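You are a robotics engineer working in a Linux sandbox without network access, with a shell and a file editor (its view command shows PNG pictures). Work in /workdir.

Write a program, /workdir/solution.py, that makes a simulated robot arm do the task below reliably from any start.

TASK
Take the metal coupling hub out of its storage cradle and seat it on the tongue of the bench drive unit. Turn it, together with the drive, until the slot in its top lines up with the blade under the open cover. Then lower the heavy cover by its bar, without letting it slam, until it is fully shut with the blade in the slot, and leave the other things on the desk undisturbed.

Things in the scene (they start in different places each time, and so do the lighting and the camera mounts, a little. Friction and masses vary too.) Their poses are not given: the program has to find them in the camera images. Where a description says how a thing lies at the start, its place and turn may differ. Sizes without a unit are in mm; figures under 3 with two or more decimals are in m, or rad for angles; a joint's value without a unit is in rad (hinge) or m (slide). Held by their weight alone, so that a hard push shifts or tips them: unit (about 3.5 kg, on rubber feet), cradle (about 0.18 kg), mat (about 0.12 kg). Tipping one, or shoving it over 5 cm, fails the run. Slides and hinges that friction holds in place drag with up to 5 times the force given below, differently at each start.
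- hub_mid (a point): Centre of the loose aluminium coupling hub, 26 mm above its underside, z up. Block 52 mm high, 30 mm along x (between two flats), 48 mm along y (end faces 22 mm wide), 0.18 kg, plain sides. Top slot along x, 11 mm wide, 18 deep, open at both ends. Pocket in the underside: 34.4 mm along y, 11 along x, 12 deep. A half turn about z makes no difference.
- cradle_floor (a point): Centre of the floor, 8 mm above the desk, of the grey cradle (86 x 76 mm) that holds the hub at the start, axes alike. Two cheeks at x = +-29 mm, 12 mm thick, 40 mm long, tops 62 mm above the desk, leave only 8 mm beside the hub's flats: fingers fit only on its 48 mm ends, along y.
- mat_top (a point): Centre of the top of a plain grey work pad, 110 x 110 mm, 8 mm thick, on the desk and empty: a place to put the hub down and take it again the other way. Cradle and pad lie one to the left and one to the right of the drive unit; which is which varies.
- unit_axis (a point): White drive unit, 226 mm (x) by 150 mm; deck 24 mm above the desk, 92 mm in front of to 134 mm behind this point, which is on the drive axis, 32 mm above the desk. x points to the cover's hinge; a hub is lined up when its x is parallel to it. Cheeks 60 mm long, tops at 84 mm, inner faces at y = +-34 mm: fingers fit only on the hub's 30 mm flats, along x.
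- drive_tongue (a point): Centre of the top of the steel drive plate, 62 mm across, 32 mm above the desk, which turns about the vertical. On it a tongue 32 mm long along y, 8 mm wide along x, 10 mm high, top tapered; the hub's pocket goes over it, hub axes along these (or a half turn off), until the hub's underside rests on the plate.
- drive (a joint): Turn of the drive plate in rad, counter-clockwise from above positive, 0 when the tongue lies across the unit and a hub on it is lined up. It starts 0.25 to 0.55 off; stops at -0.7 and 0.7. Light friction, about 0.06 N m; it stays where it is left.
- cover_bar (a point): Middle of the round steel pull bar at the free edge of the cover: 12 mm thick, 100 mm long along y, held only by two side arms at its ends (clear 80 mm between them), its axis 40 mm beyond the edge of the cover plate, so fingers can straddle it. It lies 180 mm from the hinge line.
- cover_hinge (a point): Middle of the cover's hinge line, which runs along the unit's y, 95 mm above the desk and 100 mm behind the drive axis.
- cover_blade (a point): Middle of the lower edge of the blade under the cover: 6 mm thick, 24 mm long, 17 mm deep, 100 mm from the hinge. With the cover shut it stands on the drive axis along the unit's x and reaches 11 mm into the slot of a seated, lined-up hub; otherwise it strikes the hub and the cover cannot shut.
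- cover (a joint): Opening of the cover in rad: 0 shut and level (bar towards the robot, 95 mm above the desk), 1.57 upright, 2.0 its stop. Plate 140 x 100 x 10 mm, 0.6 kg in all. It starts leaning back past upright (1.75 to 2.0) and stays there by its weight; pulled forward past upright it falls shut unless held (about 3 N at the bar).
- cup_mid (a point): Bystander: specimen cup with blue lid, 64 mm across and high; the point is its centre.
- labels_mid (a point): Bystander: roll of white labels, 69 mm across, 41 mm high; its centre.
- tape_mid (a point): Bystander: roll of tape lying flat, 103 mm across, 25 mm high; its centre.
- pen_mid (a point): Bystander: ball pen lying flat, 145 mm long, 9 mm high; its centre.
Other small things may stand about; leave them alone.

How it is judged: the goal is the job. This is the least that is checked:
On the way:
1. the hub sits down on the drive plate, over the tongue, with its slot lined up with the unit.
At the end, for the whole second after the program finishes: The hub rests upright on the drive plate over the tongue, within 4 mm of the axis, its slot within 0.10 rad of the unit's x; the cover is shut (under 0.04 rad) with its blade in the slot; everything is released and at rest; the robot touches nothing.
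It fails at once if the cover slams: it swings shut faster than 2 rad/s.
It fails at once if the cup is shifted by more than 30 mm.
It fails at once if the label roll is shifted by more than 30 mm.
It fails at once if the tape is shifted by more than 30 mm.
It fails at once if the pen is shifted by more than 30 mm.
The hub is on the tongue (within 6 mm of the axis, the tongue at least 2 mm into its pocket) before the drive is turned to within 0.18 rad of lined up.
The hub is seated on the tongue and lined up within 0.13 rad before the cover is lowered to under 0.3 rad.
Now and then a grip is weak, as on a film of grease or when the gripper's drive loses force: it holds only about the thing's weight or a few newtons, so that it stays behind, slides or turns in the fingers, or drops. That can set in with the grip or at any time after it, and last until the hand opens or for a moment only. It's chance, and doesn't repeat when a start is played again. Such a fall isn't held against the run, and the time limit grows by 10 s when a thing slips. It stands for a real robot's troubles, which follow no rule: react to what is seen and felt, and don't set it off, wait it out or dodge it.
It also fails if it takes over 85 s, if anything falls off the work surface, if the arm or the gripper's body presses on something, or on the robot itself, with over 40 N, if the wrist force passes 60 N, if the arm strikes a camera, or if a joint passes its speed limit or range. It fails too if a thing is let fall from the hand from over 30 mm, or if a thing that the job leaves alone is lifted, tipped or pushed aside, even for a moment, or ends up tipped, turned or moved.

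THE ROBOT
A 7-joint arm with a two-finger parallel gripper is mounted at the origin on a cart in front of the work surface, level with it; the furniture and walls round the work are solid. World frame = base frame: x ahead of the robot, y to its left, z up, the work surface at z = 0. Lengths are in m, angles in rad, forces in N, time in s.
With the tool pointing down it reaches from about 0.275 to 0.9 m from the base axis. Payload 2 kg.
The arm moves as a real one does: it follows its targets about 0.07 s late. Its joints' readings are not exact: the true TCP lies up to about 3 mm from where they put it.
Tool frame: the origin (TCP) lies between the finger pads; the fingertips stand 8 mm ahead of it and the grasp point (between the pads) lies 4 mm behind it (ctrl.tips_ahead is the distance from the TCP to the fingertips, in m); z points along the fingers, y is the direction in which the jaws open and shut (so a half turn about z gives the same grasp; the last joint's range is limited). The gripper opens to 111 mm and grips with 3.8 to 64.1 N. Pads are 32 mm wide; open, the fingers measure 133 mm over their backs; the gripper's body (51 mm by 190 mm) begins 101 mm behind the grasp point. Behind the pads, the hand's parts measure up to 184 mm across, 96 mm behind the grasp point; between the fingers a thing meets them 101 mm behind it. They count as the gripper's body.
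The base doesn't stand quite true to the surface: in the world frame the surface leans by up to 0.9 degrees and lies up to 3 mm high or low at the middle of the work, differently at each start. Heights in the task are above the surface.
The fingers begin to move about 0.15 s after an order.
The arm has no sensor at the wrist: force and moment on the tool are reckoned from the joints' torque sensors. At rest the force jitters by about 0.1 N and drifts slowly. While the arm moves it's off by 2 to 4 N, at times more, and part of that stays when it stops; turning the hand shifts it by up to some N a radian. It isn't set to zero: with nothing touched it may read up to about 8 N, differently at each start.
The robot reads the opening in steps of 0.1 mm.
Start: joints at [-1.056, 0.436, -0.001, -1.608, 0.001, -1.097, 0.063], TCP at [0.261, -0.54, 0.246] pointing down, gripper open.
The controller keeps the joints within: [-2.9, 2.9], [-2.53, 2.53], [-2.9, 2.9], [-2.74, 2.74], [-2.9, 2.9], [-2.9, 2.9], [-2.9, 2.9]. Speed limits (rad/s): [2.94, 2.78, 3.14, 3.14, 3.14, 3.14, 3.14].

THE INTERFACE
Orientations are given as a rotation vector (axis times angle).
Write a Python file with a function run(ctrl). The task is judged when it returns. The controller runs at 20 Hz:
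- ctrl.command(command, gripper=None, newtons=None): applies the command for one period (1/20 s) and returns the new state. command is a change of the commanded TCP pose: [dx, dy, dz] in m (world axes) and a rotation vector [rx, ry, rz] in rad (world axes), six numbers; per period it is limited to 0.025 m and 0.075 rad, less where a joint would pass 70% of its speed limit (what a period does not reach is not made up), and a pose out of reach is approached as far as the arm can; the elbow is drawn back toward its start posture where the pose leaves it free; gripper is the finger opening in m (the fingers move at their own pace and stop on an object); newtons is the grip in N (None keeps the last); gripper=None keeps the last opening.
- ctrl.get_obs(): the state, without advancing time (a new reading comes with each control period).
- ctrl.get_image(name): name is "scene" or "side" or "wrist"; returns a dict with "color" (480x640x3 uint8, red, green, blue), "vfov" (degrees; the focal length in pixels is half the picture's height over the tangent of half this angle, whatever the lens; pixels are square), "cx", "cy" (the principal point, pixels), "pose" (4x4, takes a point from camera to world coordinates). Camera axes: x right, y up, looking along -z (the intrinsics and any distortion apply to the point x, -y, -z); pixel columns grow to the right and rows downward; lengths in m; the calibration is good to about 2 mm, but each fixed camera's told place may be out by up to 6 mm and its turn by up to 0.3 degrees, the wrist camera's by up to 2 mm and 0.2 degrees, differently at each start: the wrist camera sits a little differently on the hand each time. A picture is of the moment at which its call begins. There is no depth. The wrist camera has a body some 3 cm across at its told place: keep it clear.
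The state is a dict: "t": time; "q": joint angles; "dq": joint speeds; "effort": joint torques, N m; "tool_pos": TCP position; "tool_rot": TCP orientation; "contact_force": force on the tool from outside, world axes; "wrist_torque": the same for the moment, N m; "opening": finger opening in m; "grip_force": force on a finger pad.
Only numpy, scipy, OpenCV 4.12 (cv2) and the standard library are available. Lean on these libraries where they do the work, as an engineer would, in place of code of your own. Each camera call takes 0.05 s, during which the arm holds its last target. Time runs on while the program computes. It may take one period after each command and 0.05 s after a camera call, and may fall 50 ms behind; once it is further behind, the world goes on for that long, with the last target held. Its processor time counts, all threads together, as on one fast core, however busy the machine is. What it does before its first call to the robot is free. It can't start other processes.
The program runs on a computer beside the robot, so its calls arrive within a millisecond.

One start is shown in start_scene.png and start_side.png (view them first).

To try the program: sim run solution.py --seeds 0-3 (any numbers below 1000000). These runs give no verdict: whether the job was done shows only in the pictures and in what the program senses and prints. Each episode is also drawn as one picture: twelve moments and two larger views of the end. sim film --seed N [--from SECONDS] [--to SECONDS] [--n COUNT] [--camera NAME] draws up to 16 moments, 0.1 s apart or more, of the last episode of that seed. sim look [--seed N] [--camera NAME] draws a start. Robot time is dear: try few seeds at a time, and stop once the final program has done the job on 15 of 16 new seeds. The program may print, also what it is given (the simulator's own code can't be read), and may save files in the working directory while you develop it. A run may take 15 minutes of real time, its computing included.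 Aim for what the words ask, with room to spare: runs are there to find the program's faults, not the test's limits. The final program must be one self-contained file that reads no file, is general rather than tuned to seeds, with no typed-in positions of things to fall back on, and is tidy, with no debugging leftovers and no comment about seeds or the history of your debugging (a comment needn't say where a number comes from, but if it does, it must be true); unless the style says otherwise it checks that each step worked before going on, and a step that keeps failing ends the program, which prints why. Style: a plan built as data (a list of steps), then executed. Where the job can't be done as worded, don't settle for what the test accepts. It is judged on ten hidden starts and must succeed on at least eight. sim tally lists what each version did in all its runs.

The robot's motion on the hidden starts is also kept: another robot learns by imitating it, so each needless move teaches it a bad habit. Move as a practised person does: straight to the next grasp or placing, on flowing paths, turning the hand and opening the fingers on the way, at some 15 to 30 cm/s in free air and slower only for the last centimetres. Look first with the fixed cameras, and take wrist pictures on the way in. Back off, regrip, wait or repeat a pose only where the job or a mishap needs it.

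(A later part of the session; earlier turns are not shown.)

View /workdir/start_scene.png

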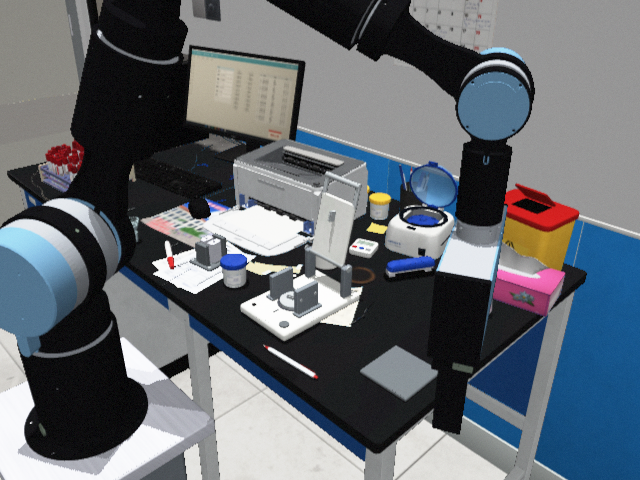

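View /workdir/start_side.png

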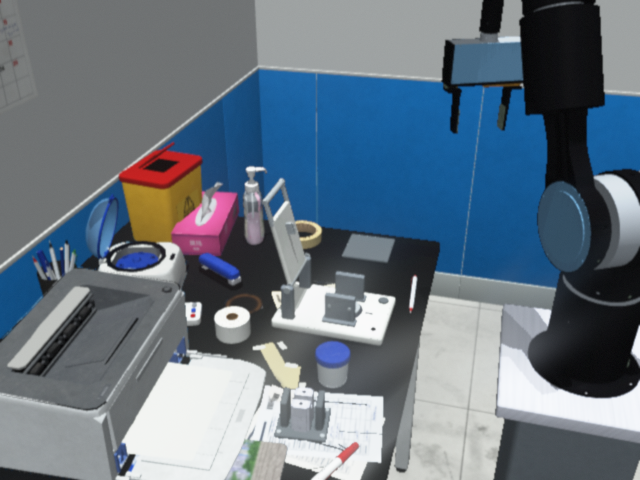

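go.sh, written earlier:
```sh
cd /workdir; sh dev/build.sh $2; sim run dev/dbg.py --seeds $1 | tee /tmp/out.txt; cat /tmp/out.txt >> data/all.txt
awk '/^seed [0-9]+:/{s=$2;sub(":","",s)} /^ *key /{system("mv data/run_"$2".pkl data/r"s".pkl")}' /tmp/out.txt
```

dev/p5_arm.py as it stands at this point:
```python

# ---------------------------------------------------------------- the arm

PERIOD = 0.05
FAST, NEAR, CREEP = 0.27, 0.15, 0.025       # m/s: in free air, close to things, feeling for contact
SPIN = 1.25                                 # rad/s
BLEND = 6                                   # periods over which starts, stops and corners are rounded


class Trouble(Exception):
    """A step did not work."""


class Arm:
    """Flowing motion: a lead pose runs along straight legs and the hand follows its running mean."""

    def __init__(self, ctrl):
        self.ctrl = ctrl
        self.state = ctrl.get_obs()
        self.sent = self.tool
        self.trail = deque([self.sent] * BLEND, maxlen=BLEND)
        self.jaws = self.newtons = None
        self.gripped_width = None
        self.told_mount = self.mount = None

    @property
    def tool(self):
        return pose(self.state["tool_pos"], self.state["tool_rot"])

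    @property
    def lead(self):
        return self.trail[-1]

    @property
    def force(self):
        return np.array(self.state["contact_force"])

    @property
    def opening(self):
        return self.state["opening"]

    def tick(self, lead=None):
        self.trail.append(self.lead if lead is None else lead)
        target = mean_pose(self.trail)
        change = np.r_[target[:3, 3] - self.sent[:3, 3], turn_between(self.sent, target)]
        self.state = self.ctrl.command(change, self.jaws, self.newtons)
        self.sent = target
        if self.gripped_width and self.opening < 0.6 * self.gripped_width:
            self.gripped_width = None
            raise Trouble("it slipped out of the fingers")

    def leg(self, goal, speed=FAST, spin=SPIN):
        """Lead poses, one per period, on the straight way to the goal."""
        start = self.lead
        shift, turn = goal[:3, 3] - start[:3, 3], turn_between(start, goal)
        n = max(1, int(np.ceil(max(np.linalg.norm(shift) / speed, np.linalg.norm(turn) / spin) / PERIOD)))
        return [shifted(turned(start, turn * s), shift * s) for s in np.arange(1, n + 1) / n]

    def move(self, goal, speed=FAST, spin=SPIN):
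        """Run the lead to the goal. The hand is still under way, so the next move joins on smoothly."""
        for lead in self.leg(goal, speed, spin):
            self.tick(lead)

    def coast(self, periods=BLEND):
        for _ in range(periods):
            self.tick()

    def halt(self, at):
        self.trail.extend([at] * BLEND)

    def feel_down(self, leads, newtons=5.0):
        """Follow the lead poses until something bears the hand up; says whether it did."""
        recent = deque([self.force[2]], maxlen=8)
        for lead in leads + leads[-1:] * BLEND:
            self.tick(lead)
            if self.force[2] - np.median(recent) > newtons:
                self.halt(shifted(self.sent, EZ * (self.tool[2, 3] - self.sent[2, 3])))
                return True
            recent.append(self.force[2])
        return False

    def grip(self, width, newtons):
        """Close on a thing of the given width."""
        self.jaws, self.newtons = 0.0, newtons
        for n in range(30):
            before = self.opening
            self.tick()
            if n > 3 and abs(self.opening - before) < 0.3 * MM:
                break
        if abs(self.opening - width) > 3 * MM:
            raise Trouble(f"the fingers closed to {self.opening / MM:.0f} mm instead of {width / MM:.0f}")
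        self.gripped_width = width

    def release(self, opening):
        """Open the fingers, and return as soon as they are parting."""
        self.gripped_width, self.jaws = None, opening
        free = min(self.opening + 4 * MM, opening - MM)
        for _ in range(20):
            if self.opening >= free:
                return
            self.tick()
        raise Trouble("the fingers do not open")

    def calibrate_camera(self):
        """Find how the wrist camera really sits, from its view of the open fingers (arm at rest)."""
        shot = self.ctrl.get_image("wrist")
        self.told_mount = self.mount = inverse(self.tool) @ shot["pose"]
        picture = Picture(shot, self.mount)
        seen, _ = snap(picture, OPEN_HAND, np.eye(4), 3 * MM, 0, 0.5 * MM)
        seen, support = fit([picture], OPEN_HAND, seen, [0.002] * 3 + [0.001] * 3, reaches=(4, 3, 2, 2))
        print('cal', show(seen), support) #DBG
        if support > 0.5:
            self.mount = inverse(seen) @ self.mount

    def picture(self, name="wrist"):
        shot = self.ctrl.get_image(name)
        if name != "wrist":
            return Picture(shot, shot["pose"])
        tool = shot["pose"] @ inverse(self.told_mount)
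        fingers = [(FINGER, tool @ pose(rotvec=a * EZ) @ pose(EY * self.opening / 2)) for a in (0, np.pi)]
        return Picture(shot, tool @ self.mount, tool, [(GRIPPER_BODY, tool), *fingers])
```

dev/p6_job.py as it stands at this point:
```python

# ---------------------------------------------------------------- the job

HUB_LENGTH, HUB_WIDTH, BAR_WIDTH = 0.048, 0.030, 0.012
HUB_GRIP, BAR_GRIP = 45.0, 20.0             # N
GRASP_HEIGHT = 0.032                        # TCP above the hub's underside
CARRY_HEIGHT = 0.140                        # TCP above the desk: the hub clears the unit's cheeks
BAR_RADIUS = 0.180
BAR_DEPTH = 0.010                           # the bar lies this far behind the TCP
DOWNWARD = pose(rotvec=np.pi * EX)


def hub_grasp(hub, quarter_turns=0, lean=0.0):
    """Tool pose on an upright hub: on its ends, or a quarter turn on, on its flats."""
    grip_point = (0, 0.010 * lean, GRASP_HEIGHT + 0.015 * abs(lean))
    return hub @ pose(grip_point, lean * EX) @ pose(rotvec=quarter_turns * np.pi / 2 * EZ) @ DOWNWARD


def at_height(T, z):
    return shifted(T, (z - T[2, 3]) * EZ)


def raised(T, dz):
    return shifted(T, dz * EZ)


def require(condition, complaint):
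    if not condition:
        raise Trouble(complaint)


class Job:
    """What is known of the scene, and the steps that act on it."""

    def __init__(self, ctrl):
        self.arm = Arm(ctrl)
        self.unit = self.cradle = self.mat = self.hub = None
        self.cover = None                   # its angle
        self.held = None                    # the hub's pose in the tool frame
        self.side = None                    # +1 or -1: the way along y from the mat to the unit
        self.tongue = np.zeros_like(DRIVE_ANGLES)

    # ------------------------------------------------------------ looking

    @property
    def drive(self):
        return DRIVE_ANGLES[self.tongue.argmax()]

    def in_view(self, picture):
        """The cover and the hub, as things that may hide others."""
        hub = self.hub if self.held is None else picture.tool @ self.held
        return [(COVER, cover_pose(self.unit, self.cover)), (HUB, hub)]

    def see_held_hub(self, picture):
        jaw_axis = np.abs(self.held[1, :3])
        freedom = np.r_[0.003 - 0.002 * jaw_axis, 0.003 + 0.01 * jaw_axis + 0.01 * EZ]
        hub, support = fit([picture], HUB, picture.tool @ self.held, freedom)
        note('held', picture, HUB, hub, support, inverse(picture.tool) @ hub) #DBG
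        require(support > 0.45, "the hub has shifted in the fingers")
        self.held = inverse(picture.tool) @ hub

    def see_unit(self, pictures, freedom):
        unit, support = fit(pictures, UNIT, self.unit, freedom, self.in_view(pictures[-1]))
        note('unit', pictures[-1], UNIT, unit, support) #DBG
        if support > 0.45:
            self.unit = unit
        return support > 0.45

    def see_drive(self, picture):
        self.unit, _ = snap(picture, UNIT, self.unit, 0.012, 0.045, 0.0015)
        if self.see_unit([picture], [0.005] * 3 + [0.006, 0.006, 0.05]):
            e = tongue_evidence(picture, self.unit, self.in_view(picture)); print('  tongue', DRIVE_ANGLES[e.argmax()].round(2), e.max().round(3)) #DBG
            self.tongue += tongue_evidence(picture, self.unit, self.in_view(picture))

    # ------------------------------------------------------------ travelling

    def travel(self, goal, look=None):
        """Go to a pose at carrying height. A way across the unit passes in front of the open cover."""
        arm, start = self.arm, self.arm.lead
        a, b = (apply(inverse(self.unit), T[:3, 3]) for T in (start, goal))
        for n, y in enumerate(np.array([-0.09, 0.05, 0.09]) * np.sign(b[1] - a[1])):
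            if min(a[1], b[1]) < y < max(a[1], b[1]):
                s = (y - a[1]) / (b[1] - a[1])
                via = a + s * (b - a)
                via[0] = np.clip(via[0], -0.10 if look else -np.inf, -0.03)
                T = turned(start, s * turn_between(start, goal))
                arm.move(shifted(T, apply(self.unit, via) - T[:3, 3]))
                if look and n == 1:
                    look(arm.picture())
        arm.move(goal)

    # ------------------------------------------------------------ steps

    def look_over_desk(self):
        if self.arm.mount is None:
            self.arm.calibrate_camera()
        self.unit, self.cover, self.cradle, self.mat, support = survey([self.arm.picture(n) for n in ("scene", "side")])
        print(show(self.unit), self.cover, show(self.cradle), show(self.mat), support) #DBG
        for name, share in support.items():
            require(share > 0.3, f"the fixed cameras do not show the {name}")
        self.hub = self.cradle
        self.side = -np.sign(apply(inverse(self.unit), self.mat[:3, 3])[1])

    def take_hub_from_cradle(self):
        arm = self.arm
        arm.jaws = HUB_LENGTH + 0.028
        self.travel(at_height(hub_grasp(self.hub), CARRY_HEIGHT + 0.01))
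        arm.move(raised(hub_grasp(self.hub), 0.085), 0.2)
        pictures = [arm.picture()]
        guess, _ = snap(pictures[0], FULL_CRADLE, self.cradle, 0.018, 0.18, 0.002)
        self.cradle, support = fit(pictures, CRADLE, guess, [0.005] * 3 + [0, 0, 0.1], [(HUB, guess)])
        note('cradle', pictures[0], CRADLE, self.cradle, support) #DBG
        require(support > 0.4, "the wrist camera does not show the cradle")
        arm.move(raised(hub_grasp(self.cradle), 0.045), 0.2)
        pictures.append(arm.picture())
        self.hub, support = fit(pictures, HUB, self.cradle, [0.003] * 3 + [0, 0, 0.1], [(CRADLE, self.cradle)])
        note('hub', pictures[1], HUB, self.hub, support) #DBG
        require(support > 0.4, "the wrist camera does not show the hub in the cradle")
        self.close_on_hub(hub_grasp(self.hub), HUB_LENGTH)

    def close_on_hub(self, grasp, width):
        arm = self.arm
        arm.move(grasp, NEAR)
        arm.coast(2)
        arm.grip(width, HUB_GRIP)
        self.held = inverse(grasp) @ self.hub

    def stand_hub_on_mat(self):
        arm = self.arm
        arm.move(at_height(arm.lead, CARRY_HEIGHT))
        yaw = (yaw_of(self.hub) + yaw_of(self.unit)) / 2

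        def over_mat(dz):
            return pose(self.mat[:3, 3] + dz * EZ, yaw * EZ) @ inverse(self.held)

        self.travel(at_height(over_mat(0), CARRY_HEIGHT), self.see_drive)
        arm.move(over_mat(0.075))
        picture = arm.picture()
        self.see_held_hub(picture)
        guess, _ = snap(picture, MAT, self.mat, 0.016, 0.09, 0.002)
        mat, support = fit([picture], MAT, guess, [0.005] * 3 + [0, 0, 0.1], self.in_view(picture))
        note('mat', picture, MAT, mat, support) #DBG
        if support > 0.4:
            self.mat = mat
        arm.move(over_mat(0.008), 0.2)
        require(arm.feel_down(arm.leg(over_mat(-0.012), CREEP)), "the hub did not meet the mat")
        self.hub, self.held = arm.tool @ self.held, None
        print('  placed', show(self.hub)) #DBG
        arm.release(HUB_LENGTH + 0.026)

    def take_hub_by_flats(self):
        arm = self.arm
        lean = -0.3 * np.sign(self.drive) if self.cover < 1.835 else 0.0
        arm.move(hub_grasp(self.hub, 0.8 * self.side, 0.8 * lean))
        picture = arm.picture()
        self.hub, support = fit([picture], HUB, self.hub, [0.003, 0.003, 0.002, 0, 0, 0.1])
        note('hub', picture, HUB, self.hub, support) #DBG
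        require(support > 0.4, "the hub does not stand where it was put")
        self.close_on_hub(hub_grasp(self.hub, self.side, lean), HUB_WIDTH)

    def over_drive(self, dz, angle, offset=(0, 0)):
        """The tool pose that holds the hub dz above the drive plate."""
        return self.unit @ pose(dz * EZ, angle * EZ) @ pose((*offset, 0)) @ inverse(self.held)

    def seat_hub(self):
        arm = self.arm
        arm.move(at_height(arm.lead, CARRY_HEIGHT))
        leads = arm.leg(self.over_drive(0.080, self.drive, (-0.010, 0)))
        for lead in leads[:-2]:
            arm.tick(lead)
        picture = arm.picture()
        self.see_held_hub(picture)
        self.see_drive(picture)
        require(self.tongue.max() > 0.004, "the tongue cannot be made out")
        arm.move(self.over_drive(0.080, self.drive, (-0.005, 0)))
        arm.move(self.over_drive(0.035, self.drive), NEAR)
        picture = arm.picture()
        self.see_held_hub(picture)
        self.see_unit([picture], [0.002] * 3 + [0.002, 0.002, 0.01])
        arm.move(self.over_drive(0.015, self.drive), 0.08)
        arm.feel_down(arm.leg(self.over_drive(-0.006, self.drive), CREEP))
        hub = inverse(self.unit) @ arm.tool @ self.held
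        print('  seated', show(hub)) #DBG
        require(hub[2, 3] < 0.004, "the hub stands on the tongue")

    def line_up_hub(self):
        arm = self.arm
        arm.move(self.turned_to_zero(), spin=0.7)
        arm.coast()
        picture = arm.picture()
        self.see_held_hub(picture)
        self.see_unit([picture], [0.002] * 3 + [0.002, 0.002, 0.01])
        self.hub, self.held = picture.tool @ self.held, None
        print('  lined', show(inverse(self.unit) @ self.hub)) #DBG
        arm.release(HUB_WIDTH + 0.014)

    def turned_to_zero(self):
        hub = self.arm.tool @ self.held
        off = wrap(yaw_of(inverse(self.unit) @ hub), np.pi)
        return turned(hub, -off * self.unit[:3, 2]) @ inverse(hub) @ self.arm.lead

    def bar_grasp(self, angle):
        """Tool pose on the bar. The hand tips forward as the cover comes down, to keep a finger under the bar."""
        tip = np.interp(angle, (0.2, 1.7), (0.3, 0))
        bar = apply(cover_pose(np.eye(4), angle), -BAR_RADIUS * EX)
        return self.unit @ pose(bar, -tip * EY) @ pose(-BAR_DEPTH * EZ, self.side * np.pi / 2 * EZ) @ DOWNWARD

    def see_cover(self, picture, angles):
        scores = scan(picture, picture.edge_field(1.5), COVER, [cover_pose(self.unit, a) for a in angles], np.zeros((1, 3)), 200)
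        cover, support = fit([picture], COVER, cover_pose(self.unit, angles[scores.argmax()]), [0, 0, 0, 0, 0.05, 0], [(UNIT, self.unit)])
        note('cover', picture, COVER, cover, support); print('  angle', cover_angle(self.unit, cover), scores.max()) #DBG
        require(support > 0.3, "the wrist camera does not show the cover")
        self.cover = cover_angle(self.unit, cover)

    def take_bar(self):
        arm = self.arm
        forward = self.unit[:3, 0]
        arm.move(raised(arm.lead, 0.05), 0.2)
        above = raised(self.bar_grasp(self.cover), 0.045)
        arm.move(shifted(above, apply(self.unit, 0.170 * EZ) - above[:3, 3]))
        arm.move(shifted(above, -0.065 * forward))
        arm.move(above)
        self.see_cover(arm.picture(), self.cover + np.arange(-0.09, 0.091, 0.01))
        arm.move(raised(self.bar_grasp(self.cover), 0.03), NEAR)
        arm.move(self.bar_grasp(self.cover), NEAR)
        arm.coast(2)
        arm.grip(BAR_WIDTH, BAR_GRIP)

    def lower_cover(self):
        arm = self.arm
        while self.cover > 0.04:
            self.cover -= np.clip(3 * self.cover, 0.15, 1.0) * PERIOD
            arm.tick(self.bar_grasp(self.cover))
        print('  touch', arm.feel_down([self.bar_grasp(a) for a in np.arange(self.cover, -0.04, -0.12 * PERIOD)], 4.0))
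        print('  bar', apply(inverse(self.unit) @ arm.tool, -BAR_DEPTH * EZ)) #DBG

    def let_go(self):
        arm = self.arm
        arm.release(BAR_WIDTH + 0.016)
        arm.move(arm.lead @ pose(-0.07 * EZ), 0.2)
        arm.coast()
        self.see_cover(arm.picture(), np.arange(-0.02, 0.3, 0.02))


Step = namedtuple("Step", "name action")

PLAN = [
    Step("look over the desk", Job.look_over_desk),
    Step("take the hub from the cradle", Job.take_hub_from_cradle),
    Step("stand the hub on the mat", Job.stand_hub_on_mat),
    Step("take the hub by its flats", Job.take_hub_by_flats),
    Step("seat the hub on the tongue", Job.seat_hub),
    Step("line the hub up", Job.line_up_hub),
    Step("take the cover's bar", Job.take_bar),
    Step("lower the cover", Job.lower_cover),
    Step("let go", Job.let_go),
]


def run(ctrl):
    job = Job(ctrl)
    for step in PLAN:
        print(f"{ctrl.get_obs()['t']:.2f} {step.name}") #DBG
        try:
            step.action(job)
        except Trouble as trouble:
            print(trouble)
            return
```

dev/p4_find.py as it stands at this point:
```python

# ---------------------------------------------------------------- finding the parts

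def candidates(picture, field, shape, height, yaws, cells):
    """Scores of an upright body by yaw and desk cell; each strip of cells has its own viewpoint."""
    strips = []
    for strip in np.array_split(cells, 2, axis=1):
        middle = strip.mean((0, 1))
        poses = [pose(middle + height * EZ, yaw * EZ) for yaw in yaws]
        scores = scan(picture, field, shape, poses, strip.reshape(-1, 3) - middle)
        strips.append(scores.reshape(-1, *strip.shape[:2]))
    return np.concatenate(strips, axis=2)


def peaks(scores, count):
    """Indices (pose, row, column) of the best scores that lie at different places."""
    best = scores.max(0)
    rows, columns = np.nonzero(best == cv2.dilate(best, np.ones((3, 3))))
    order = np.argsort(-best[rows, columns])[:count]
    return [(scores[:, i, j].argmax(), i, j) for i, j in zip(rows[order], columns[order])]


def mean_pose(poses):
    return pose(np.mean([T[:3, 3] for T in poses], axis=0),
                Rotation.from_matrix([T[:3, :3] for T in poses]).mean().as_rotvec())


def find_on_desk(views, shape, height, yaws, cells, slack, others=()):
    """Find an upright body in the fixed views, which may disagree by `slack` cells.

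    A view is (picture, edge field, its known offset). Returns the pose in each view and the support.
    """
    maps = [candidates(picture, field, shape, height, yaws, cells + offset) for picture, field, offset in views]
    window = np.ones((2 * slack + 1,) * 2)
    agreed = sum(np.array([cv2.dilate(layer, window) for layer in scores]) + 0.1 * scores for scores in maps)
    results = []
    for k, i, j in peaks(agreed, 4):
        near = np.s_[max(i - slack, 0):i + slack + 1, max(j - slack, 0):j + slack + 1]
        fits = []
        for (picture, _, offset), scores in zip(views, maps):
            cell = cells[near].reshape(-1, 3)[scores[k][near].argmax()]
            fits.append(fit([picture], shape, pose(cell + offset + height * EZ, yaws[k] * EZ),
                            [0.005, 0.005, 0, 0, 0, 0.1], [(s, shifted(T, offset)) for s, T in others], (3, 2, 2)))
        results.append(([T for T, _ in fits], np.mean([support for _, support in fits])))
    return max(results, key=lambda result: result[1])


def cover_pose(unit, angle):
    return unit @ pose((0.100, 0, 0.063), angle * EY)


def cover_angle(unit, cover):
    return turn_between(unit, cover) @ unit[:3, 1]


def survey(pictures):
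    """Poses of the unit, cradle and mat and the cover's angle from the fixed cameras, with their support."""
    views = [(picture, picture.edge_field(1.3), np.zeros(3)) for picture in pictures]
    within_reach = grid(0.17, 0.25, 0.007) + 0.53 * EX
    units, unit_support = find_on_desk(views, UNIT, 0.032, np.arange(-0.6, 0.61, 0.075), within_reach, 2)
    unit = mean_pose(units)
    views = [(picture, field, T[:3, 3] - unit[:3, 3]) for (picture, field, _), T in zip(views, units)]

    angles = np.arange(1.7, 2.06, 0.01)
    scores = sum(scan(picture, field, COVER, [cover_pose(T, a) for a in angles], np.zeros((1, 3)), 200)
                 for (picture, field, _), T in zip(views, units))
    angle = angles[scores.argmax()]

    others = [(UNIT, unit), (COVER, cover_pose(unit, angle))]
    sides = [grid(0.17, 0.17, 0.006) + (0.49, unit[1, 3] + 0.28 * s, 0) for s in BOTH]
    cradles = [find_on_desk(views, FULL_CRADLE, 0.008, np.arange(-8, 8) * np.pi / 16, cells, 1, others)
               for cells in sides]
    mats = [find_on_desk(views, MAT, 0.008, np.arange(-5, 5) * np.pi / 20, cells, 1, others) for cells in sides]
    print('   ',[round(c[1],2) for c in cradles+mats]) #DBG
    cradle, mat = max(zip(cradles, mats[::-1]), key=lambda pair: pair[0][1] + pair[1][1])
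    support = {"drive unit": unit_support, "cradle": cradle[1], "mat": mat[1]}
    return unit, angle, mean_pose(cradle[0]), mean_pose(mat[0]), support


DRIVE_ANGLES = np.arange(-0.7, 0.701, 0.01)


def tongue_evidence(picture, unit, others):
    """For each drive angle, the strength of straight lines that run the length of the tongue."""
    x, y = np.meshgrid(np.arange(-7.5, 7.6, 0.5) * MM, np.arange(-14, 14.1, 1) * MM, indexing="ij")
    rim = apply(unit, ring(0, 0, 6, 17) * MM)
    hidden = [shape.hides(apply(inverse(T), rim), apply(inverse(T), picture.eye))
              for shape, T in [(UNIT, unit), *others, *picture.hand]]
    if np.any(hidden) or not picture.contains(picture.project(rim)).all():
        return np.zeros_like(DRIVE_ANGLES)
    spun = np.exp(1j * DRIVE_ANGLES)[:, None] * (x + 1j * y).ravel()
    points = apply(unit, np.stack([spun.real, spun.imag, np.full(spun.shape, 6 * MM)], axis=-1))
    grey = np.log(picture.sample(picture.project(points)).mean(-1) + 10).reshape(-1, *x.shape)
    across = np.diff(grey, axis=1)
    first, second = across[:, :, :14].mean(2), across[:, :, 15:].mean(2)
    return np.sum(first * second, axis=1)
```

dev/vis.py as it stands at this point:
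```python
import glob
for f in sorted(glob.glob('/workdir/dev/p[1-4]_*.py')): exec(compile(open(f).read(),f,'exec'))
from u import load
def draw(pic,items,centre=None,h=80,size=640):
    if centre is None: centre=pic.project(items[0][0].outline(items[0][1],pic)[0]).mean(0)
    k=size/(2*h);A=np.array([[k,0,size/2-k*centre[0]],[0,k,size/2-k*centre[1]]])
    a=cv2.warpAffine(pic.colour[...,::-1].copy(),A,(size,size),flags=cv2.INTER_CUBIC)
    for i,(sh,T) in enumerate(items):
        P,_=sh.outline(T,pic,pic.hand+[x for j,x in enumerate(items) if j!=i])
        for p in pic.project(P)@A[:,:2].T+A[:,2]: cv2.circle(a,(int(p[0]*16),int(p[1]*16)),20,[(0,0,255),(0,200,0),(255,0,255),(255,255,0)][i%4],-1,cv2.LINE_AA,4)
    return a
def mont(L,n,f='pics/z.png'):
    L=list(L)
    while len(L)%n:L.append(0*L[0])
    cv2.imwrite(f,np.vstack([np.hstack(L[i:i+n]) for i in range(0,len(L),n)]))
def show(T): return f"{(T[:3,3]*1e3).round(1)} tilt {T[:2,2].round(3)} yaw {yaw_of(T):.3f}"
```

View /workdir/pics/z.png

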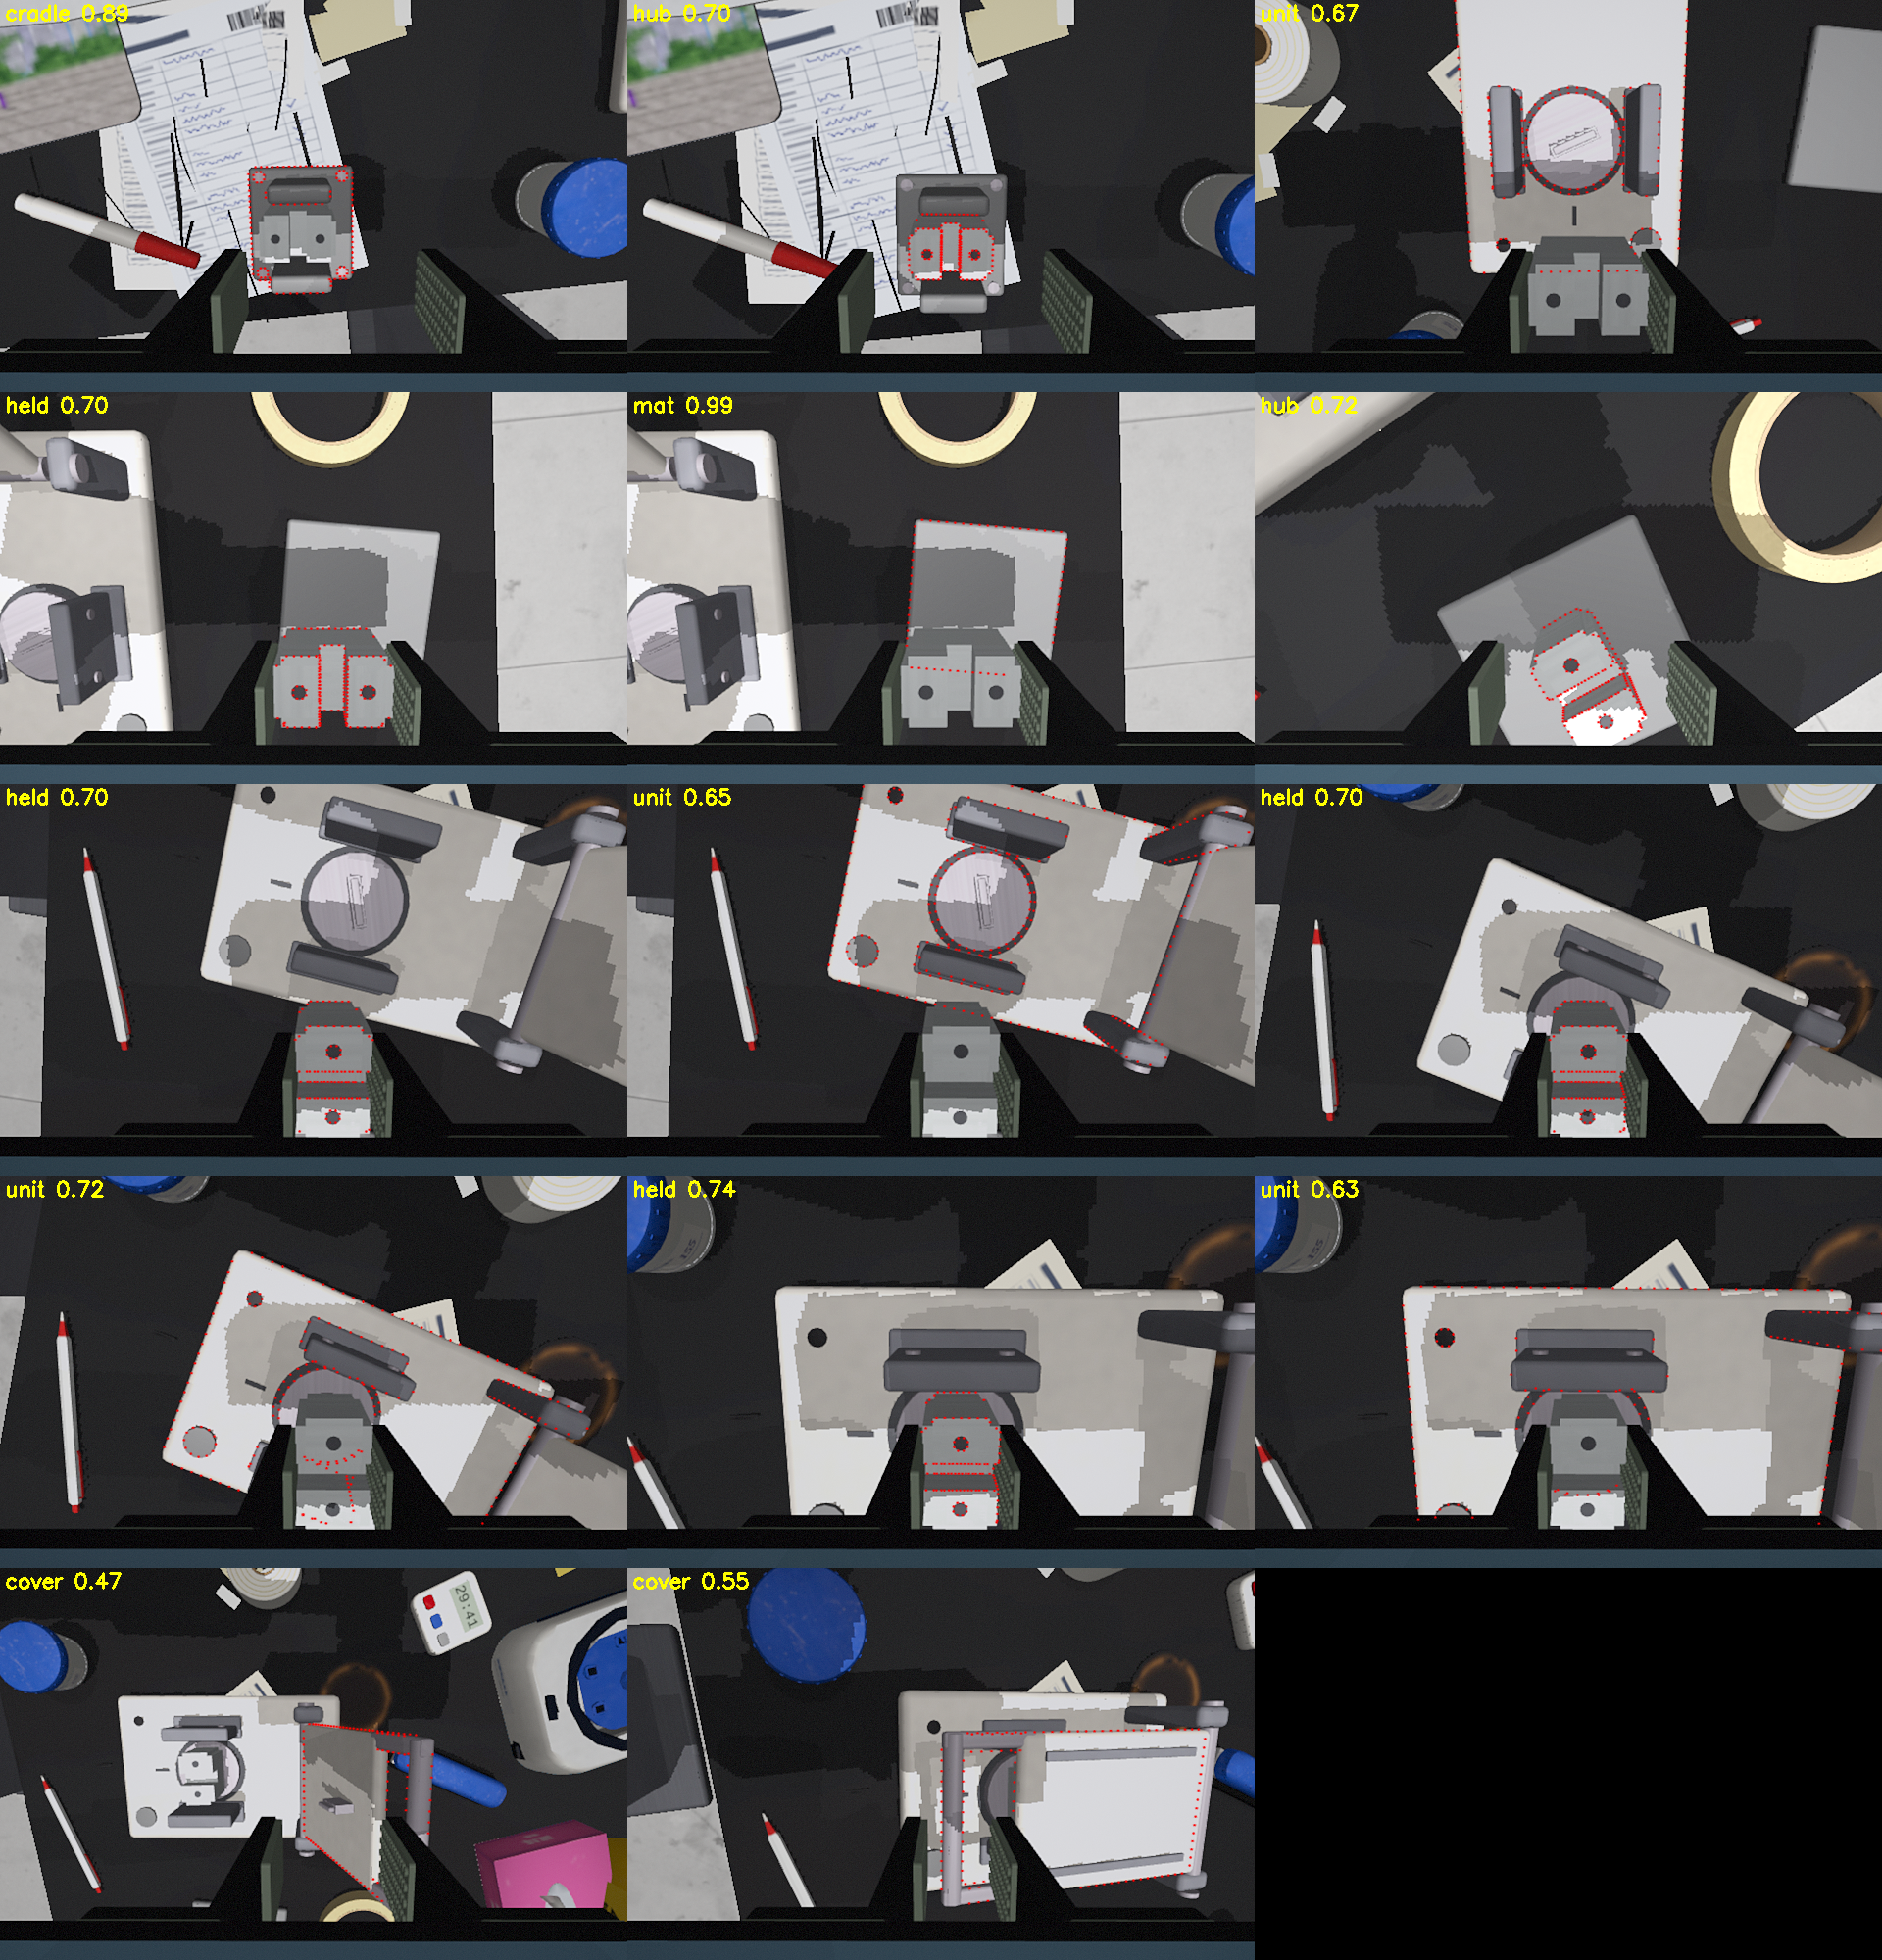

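```bash
cd /workdir; cat > dev/kin.py <<'E'
from vis import *
log=load('data/r5.pkl')[0]+load('data/survey1.pkl')[0]
def frames(q,sg):
    R=np.eye(3);out=[]
    for i in range(7):
        R=R@pose(rotvec=sg[i]*q[i]*(EY if i%2 else EZ))[:3,:3];out.append(R)
    return out
best=min(itertools.product((1,-1),repeat=7),key=lambda sg:sum(np.linalg.norm(frames(o['q'],sg)[-1][:,2]-pose(rotvec=o['tool_rot'])[:3,2]) for o in log[::60])+ (sg[0]<0)+(sg[1]<0)+(sg[2]<0)*1e-3)
print(best)
A=np.vstack([np.c_[EZ,F[1][:,2],F[3][:,2],F[5][:,2]] for F in (frames(o['q'],best) for o in log)]);b=np.concatenate([o['tool_pos'] for o in log])
x=np.linalg.lstsq(A,b,rcond=None)[0];print(x,abs(A@x-b).max())
d,l1,l2,l3=x
def ik(r,z,t):
    w=np.array([r-l3*np.sin(t),z+l3*np.cos(t)-d]);D=np.linalg.norm(w);e=np.arccos((D*D-l1*l1-l2*l2)/(2*l1*l2));s=np.arctan2(w[0],w[1])-np.arctan2(l2*np.sin(e),l1+l2*np.cos(e));return round(-e,2),round(s+e+t-np.pi,2)
for r in (.33,.36,.4,.44,.48,.55): print(r,[tuple(map(float,ik(r,.085,t))) for t in (0,.1,.2,.3)], [tuple(map(float,ik(r,.03,t))) for t in (-.78,.78)])
E
python3 dev/kin.py
```

```text
(1, 1, 1, -1, 1, -1, 1)
[0.2096 0.5373 0.423  0.258 ] 0.05249337825237982
0.33 [(-2.42, -0.44), (-2.48, -0.31), (-2.54, -0.17), (-2.6, -0.02)] [(-2.04, -1.15), (-2.94, 1.53)]
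0.36 [(-2.35, -0.47), (-2.41, -0.34), (-2.47, -0.2), (-2.53, -0.05)] [(-1.96, -1.2), (-2.85, 1.3)]
0.4 [(-2.26, -0.51), (-2.32, -0.38), (-2.38, -0.24), (-2.44, -0.09)] [(-1.86, -1.27), (-2.75, 1.1)]
0.44 [(-2.17, -0.56), (-2.23, -0.43), (-2.29, -0.29), (-2.35, -0.14)] [(-1.75, -1.34), (-2.65, 0.96)]
0.48 [(-2.07, -0.61), (-2.14, -0.47), (-2.2, -0.33), (-2.26, -0.19)] [(-1.64, -1.41), (-2.55, 0.85)]
0.55 [(-1.9, -0.69), (-1.97, -0.56), (-2.03, -0.42), (-2.1, -0.27)] [(-1.42, -1.54), (-2.39, 0.69)]
```

```bash
cd /workdir; ls dev data; cat > dev/kin.py <<'E'
from vis import *
from scipy.optimize import least_squares
log=load('data/r5.pkl')[0]+load('data/survey1.pkl')[0]
def frames(q,sg):
    R=np.eye(3);out=[]
    for i in range(7):
        R=R@pose(rotvec=sg[i]*q[i]*(EY if i%2 else EZ))[:3,:3];out.append(R)
    return out
sg=(1,1,1,-1,1,-1,1)
def row(q):
    F=frames(q,sg);return np.c_[EZ,F[0][:,:2],F[2],F[4],F[5][:,0],F[5][:,1],F[5][:,2]]
A=np.vstack([row(o['q']) for o in log]);b=np.concatenate([o['tool_pos'] for o in log])
x=np.linalg.lstsq(A,b,rcond=None)[0];print(x,abs(A@x-b).max())
def ik(r,z,t):
    def Q(v): return np.array([0,v[0],0,v[1],0,v[0]-v[1]+t-np.pi,0])
    v=least_squares(lambda v:(row(Q(v))@x)[[0,2]]-[r,z],[.4,-2]).x;return tuple(map(float,Q(v)[[3,5]].round(2)))
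for r in (.33,.36,.4,.44,.48,.55): print(r,[ik(r,.085,t) for t in (0,.1,.2,.3)], [ik(r,.03,t) for t in (-.78,.78)])
E
python3 dev/kin.py
```

```text
data:
all.txt
r5.pkl
s0.pkl
s1.pkl
s2.pkl
s3.pkl
s4.pkl
s5.pkl
s6.pkl
s7.pkl
survey1.pkl

dev:
build.sh
cal_hand.py
cap0.py
dbg.py
go.sh
kin.py
lg.py
notes.py
p1_core.py
p2_models.py
p3_fit.py
p4_find.py
p5_arm.py
p6_job.py
survey.py
t1.py
t2.py
u.py
v1.py
v2.py
v3.py
v4.py
v5.py
v6.py
vis.py
wrap.py
[ 0.3076 -0.      0.09   -0.     -0.078   0.5282  0.     -0.025   0.4222  0.     -0.025   0.3473] 6.661338147750939e-16
0.33 [(-2.41, -0.44), (-2.49, -0.3), (-2.57, -0.15), (-2.65, 0.03)] [(-1.86, -1.22), (-3.14, 2.69)]
0.36 [(-2.35, -0.47), (-2.42, -0.33), (-2.51, -0.18), (-2.59, -0.01)] [(-1.78, -1.28), (-3.26, 3.16)]
0.4 [(-2.25, -0.52), (-2.34, -0.37), (-2.42, -0.22), (-2.5, -0.05)] [(-1.66, -1.35), (-3.39, 3.52)]
0.44 [(-2.16, -0.56), (-2.24, -0.42), (-2.33, -0.26), (-2.41, -0.1)] [(-1.54, -1.43), (-2.79, 1.31)]
0.48 [(-2.06, -0.61), (-2.15, -0.46), (-2.23, -0.31), (-2.32, -0.14)] [(-1.42, -1.5), (-2.69, 1.13)]
0.55 [(-1.89, -0.7), (-1.98, -0.55), (-2.07, -0.39), (-2.15, -0.23)] [(-1.17, -1.65), (-2.52, 0.9)]
```

```bash
cd /workdir; python3 - <<'E'
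def sub(f,*pairs):
    s=open(f).read()
    for a,b in pairs:
        assert a in s,a
        s=s.replace(a,b)
    open(f,'w').write(s)
sub('dev/p5_arm.py',
("0.27, 0.15, 0.025 ","0.27, 0.15, 0.010 "),
("        self.jaws = self.newtons = None\n","        self.trim = np.zeros(3)\n        self.jaws = self.newtons = None\n"),
("""    def tick(self, lead=None):
        self.trail.append(self.lead if lead is None else lead)
        target = mean_pose(self.trail)
""","""    def tick(self, lead=None, exact=False):
        \"\"\"One control period. `exact` also trims away the arm's sideways tracking error.\"\"\"
        self.trail.append(self.lead if lead is None else lead)
        target = mean_pose(self.trail)
        if exact:
            self.trim[:2] = np.clip(self.trim[:2] + 0.15 * (target - self.tool)[:2, 3], -3 * MM, 3 * MM)
        target = shifted(target, self.trim)
"""),
("""    def feel_down(self, leads, newtons=5.0):""","""    def feel_down(self, leads, exact=False, newtons=4.0):"""),
("""            self.tick(lead)
            if self.force[2]""","""            self.tick(lead, exact)
            if self.force[2]"""),
("self.halt(shifted(self.sent, EZ * (self.tool[2, 3] - self.sent[2, 3])))","self.halt(at_height(mean_pose(self.trail), self.tool[2, 3]))"),
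("class Arm:",'''def easing(start, end, top_speed):
    """Heights above an expected contact, one per period, slowing to a creep just before it."""
    heights = [start]
    while heights[-1] > end:
        heights.append(heights[-1] - PERIOD * np.clip(8 * (heights[-1] - MM), CREEP, top_speed))
    return heights[1:]


class Arm:'''))
sub('dev/p6_job.py',
("""        arm.move(over_mat(0.008), 0.2)
        require(arm.feel_down(arm.leg(over_mat(-0.012), CREEP)),""","""        arm.move(over_mat(0.025), 0.2)
        require(arm.feel_down([over_mat(h) for h in easing(0.025, -0.012, 0.2)]),"""),
("""        arm.move(self.over_drive(0.015, self.drive), 0.08)
        arm.feel_down(arm.leg(self.over_drive(-0.006, self.drive), CREEP))""","""        arm.move(self.over_drive(0.017, self.drive), 0.08)
        arm.feel_down([self.over_drive(h, self.drive) for h in easing(0.017, -0.006, 0.022)], exact=True)"""),
("(0.3, 0))","(0.18, 0))"),
("""        while self.cover > 0.04:
            self.cover -= np.clip(3 * self.cover, 0.15, 1.0) * PERIOD
""","""        while self.cover > 0.1:
            self.cover -= min(4 * self.cover, 1.0) * PERIOD
"""),
("[self.bar_grasp(a) for a in np.arange(self.cover, -0.04, -0.12 * PERIOD)], 4.0)","[self.bar_grasp(h / BAR_RADIUS) for h in easing(self.cover * BAR_RADIUS, -0.008, 0.07)])"))
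sub('dev/p4_find.py',("[round(c[1],2) for c in cradles+mats]","np.round([c[1] for c in cradles+mats],2)"))
E
cat > dev/sub.py <<'E'
def sub(f,*pairs):
    f='/workdir/dev/'+f;s=open(f).read()
    for a,b in pairs:
        assert a in s,a
        s=s.replace(a,b)
    open(f,'w').write(s)
E
sed -i 's/show(self.mat), support) #DBG/show(self.mat)) #DBG/' dev/p6_job.py; sh dev/go.sh 0-3
```

```text
seed 0: ran (3.68 s, 0.42 s of it while the program computed)
  peaks (forces smoothed over 0.04 s; joint_speed as a share of its limit): {'wrist_N': 2.3, 'joint_speed': 0.15}
  printed:
    0.00 look over the desk
    cal [-1.   0.5 -0.3] tilt [ 0. -0.] yaw -0.000 0.9456883815975933
        [0.41 0.28 0.42 0.52]
    [ 470.5 -111.    32. ] tilt [ 0. -0.] yaw -0.194 1.82 [ 635.4 -368.3    8. ] tilt [ 0. -0.] yaw 0.247 [501.3 162.2   8. ] tilt [-0.  0.] yaw -0.533
    0.57 take the hub from the cradle
       cradle [ 644.  -376.6   10.3] tilt [-0. -0.] yaw 0.150 sup 0.05
    the wrist camera does not show the cradle
    key 473032
seed 1: ran (13.04 s, 0.49 s of it while the program computed)
  peaks (forces smoothed over 0.04 s; joint_speed as a share of its limit): {'wrist_N': 3.71, 'joint_speed': 0.37}
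  printed:
    0.00 look over the desk
    cal [-0.7 -1.5  0. ] tilt [0. 0.] yaw -0.000 0.9173348859533087
        [0.67 0.26 0.4  0.71]
    [ 536.2 -106.7   32. ] tilt [ 0. -0.] yaw 0.179 1.82 [ 423.7 -309.1    8. ] tilt [ 0. -0.] yaw -0.240 [436.6 217.7   8. ] tilt [ 0. -0.] yaw -0.052
    0.64 take the hub from the cradle
       cradle [ 425.1 -304.7    7.5] tilt [ 0. -0.] yaw -0.220 sup 0.85
       hub [ 426.6 -306.1   10.4] tilt [0. 0.] yaw -0.246 sup 0.76
    3.04 stand the hub on the mat
       unit [ 537.8 -102.1   31.9] tilt [ 0.003 -0.006] yaw 0.192 sup 0.68
      tongue 0.37 0.138
       held [ 0.6 -0.3 32.6] tilt [ 0.011 -0.   ] yaw -0.003 sup 0.72
       mat [435.8 221.8   6.6] tilt [ 0. -0.] yaw -0.058 sup 0.96
      placed [435.6 220.9   8.8] tilt [-0.     0.001] yaw -0.034
    6.79 take the hub by its flats
       hub [436.4 221.5   8.6] tilt [-0.     0.001] yaw -0.033 sup 0.79
    8.69 seat the hub on the tongue
       held [-13.3  -0.4  34.4] tilt [ 0.301 -0.   ] yaw -1.570 sup 0.88
       unit [ 538.  -103.3   30.6] tilt [ 0.011 -0.005] yaw 0.192 sup 0.68
      tongue 0.37 0.014
       held [-13.5  -0.5  34.8] tilt [ 0.302 -0.   ] yaw -1.568 sup 0.89
       unit [ 537.2 -104.1   31.2] tilt [ 0.011 -0.005] yaw 0.193 sup 0.69
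      seated [-0.2 -0.8  7.5] tilt [-0.001  0.001] yaw 0.369
    the hub stands on the tongue
    key 222972
seed 2: ran (20.48 s, 0.53 s of it while the program computed)
  peaks (forces smoothed over 0.04 s; joint_speed as a share of its limit): {'wrist_N': 39.21, 'joint_speed': 0.31}
  printed:
    0.00 look over the desk
    cal [-1.4  0.2  0.5] tilt [0. 0.] yaw 0.001 0.8804806447648382
        [0.61 0.28 0.42 0.63]
    [521.7 -26.1  32. ] tilt [-0. -0.] yaw -0.165 1.85 [ 548.8 -253.9    8. ] tilt [-0. -0.] yaw -0.158 [456.3 171.3   8. ] tilt [-0. -0.] yaw -0.595
    0.68 take the hub from the cradle
       cradle [ 553.7 -264.     3.9] tilt [-0. -0.] yaw -0.135 sup 0.85
       hub [ 554.7 -265.5    8.4] tilt [-0. -0.] yaw -0.096 sup 0.73
    3.48 stand the hub on the mat
       unit [522.3 -33.3  32.4] tilt [-0.    -0.005] yaw -0.152 sup 0.76
      tongue 0.45 0.038
       held [-0.1 -0.3 34.7] tilt [-0.002  0.   ] yaw -0.002 sup 0.64
       mat [454.1 164.2   5.8] tilt [ 0. -0.] yaw -0.578 sup 0.89
      placed [453.8 162.3   9. ] tilt [0.002 0.003] yaw -0.132
    6.83 take the hub by its flats
       hub [454.7 162.7   9.6] tilt [0.002 0.003] yaw -0.141 sup 0.75
    8.73 seat the hub on the tongue
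       held [-1.  -0.2 33.3] tilt [0.018 0.   ] yaw -1.568 sup 0.86
       unit [523.1 -35.4  31.9] tilt [-0.006 -0.008] yaw -0.149 sup 0.77
      tongue 0.47 0.044
       held [-1.  -0.3 32.9] tilt [0.02 0.  ] yaw -1.567 sup 0.84
       unit [522.1 -35.1  30.3] tilt [-0.005 -0.008] yaw -0.151 sup 0.73
      seated [-0.  -0.2  1. ] tilt [0.    0.001] yaw 0.460
    11.73 line the hub up
       held [-1.1 -0.4 33.4] tilt [0.018 0.   ] yaw -1.567 sup 0.79
       unit [522.  -35.4  30.1] tilt [-0.004 -0.009] yaw -0.151 sup 0.67
      lined [0.4 0.  0.8] tilt [-0.002  0.004] yaw 0.006
    12.98 take the cover's bar
       cover [620.6 -51.1  93.4] tilt [ 0.952 -0.142] yaw 2.956 sup 0.56
      angle 1.8495263436486136 0.38975114
    15.23 lower the cover
      touch True
      bar [-0.0787  0.001   0.0591]
    18.23 let go
       cover [620.6 -51.1  93.4] tilt [ 0.014 -0.012] yaw -0.151 sup 0.56
      angle 0.018682914757631338 0.46475533
    key 540612
seed 3: ran (12.51 s, 0.46 s of it while the program computed)
  peaks (forces smoothed over 0.04 s; joint_speed as a share of its limit): {'wrist_N': 27.25, 'joint_speed': 0.33}
  printed:
    0.00 look over the desk
    cal [ 0.2 -0.1 -0.6] tilt [-0. -0.] yaw 0.000 0.9401267526985763
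        [0.57 0.28 0.47 0.67]
    [456.6 -78.8  32. ] tilt [-0.  0.] yaw 0.037 1.9900000000000002 [ 560.3 -281.4    8. ] tilt [-0.  0.] yaw -0.124 [416.8 205.2   8. ] tilt [-0. -0.] yaw -0.253
    0.61 take the hub from the cradle
       cradle [ 565.6 -275.2    6. ] tilt [-0. -0.] yaw -0.130 sup 0.8
       hub [ 565.4 -275.     6.3] tilt [-0. -0.] yaw -0.146 sup 0.54
    3.41 stand the hub on the mat
       unit [460.9 -71.3  28.5] tilt [-0.006 -0.004] yaw 0.050 sup 0.72
      tongue 0.44 0.008
       held [ 1.8 -0.3 32.1] tilt [-0.012  0.001] yaw -0.003 sup 0.55
       mat [420.5 214.3   4. ] tilt [-0. -0.] yaw -0.244 sup 0.98
      placed [420.9 213.9   5.4] tilt [-0.003 -0.   ] yaw -0.055
    7.36 take the hub by its flats
       hub [421.1 213.7   6. ] tilt [-0.003 -0.   ] yaw -0.058 sup 0.52
    9.26 seat the hub on the tongue
       held [-0.7 -0.2 33.1] tilt [0.012 0.   ] yaw -1.573 sup 0.5
       unit [462.6 -71.1  27.7] tilt [-0.011 -0.005] yaw 0.048 sup 0.64
      tongue 0.45 0.08
       held [-0.6 -0.2 32.8] tilt [0.013 0.   ] yaw -1.572 sup 0.43
    the hub has shifted in the fingers
    key 533580
seed 0 drawn, picture: /workdir/pics/film_14_0.png
seed 1 drawn, picture: /workdir/pics/film_14_1.png
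seed 2 drawn, picture: /workdir/pics/film_14_2.png
seed 3 drawn, picture: /workdir/pics/film_14_3.png
4 run
```

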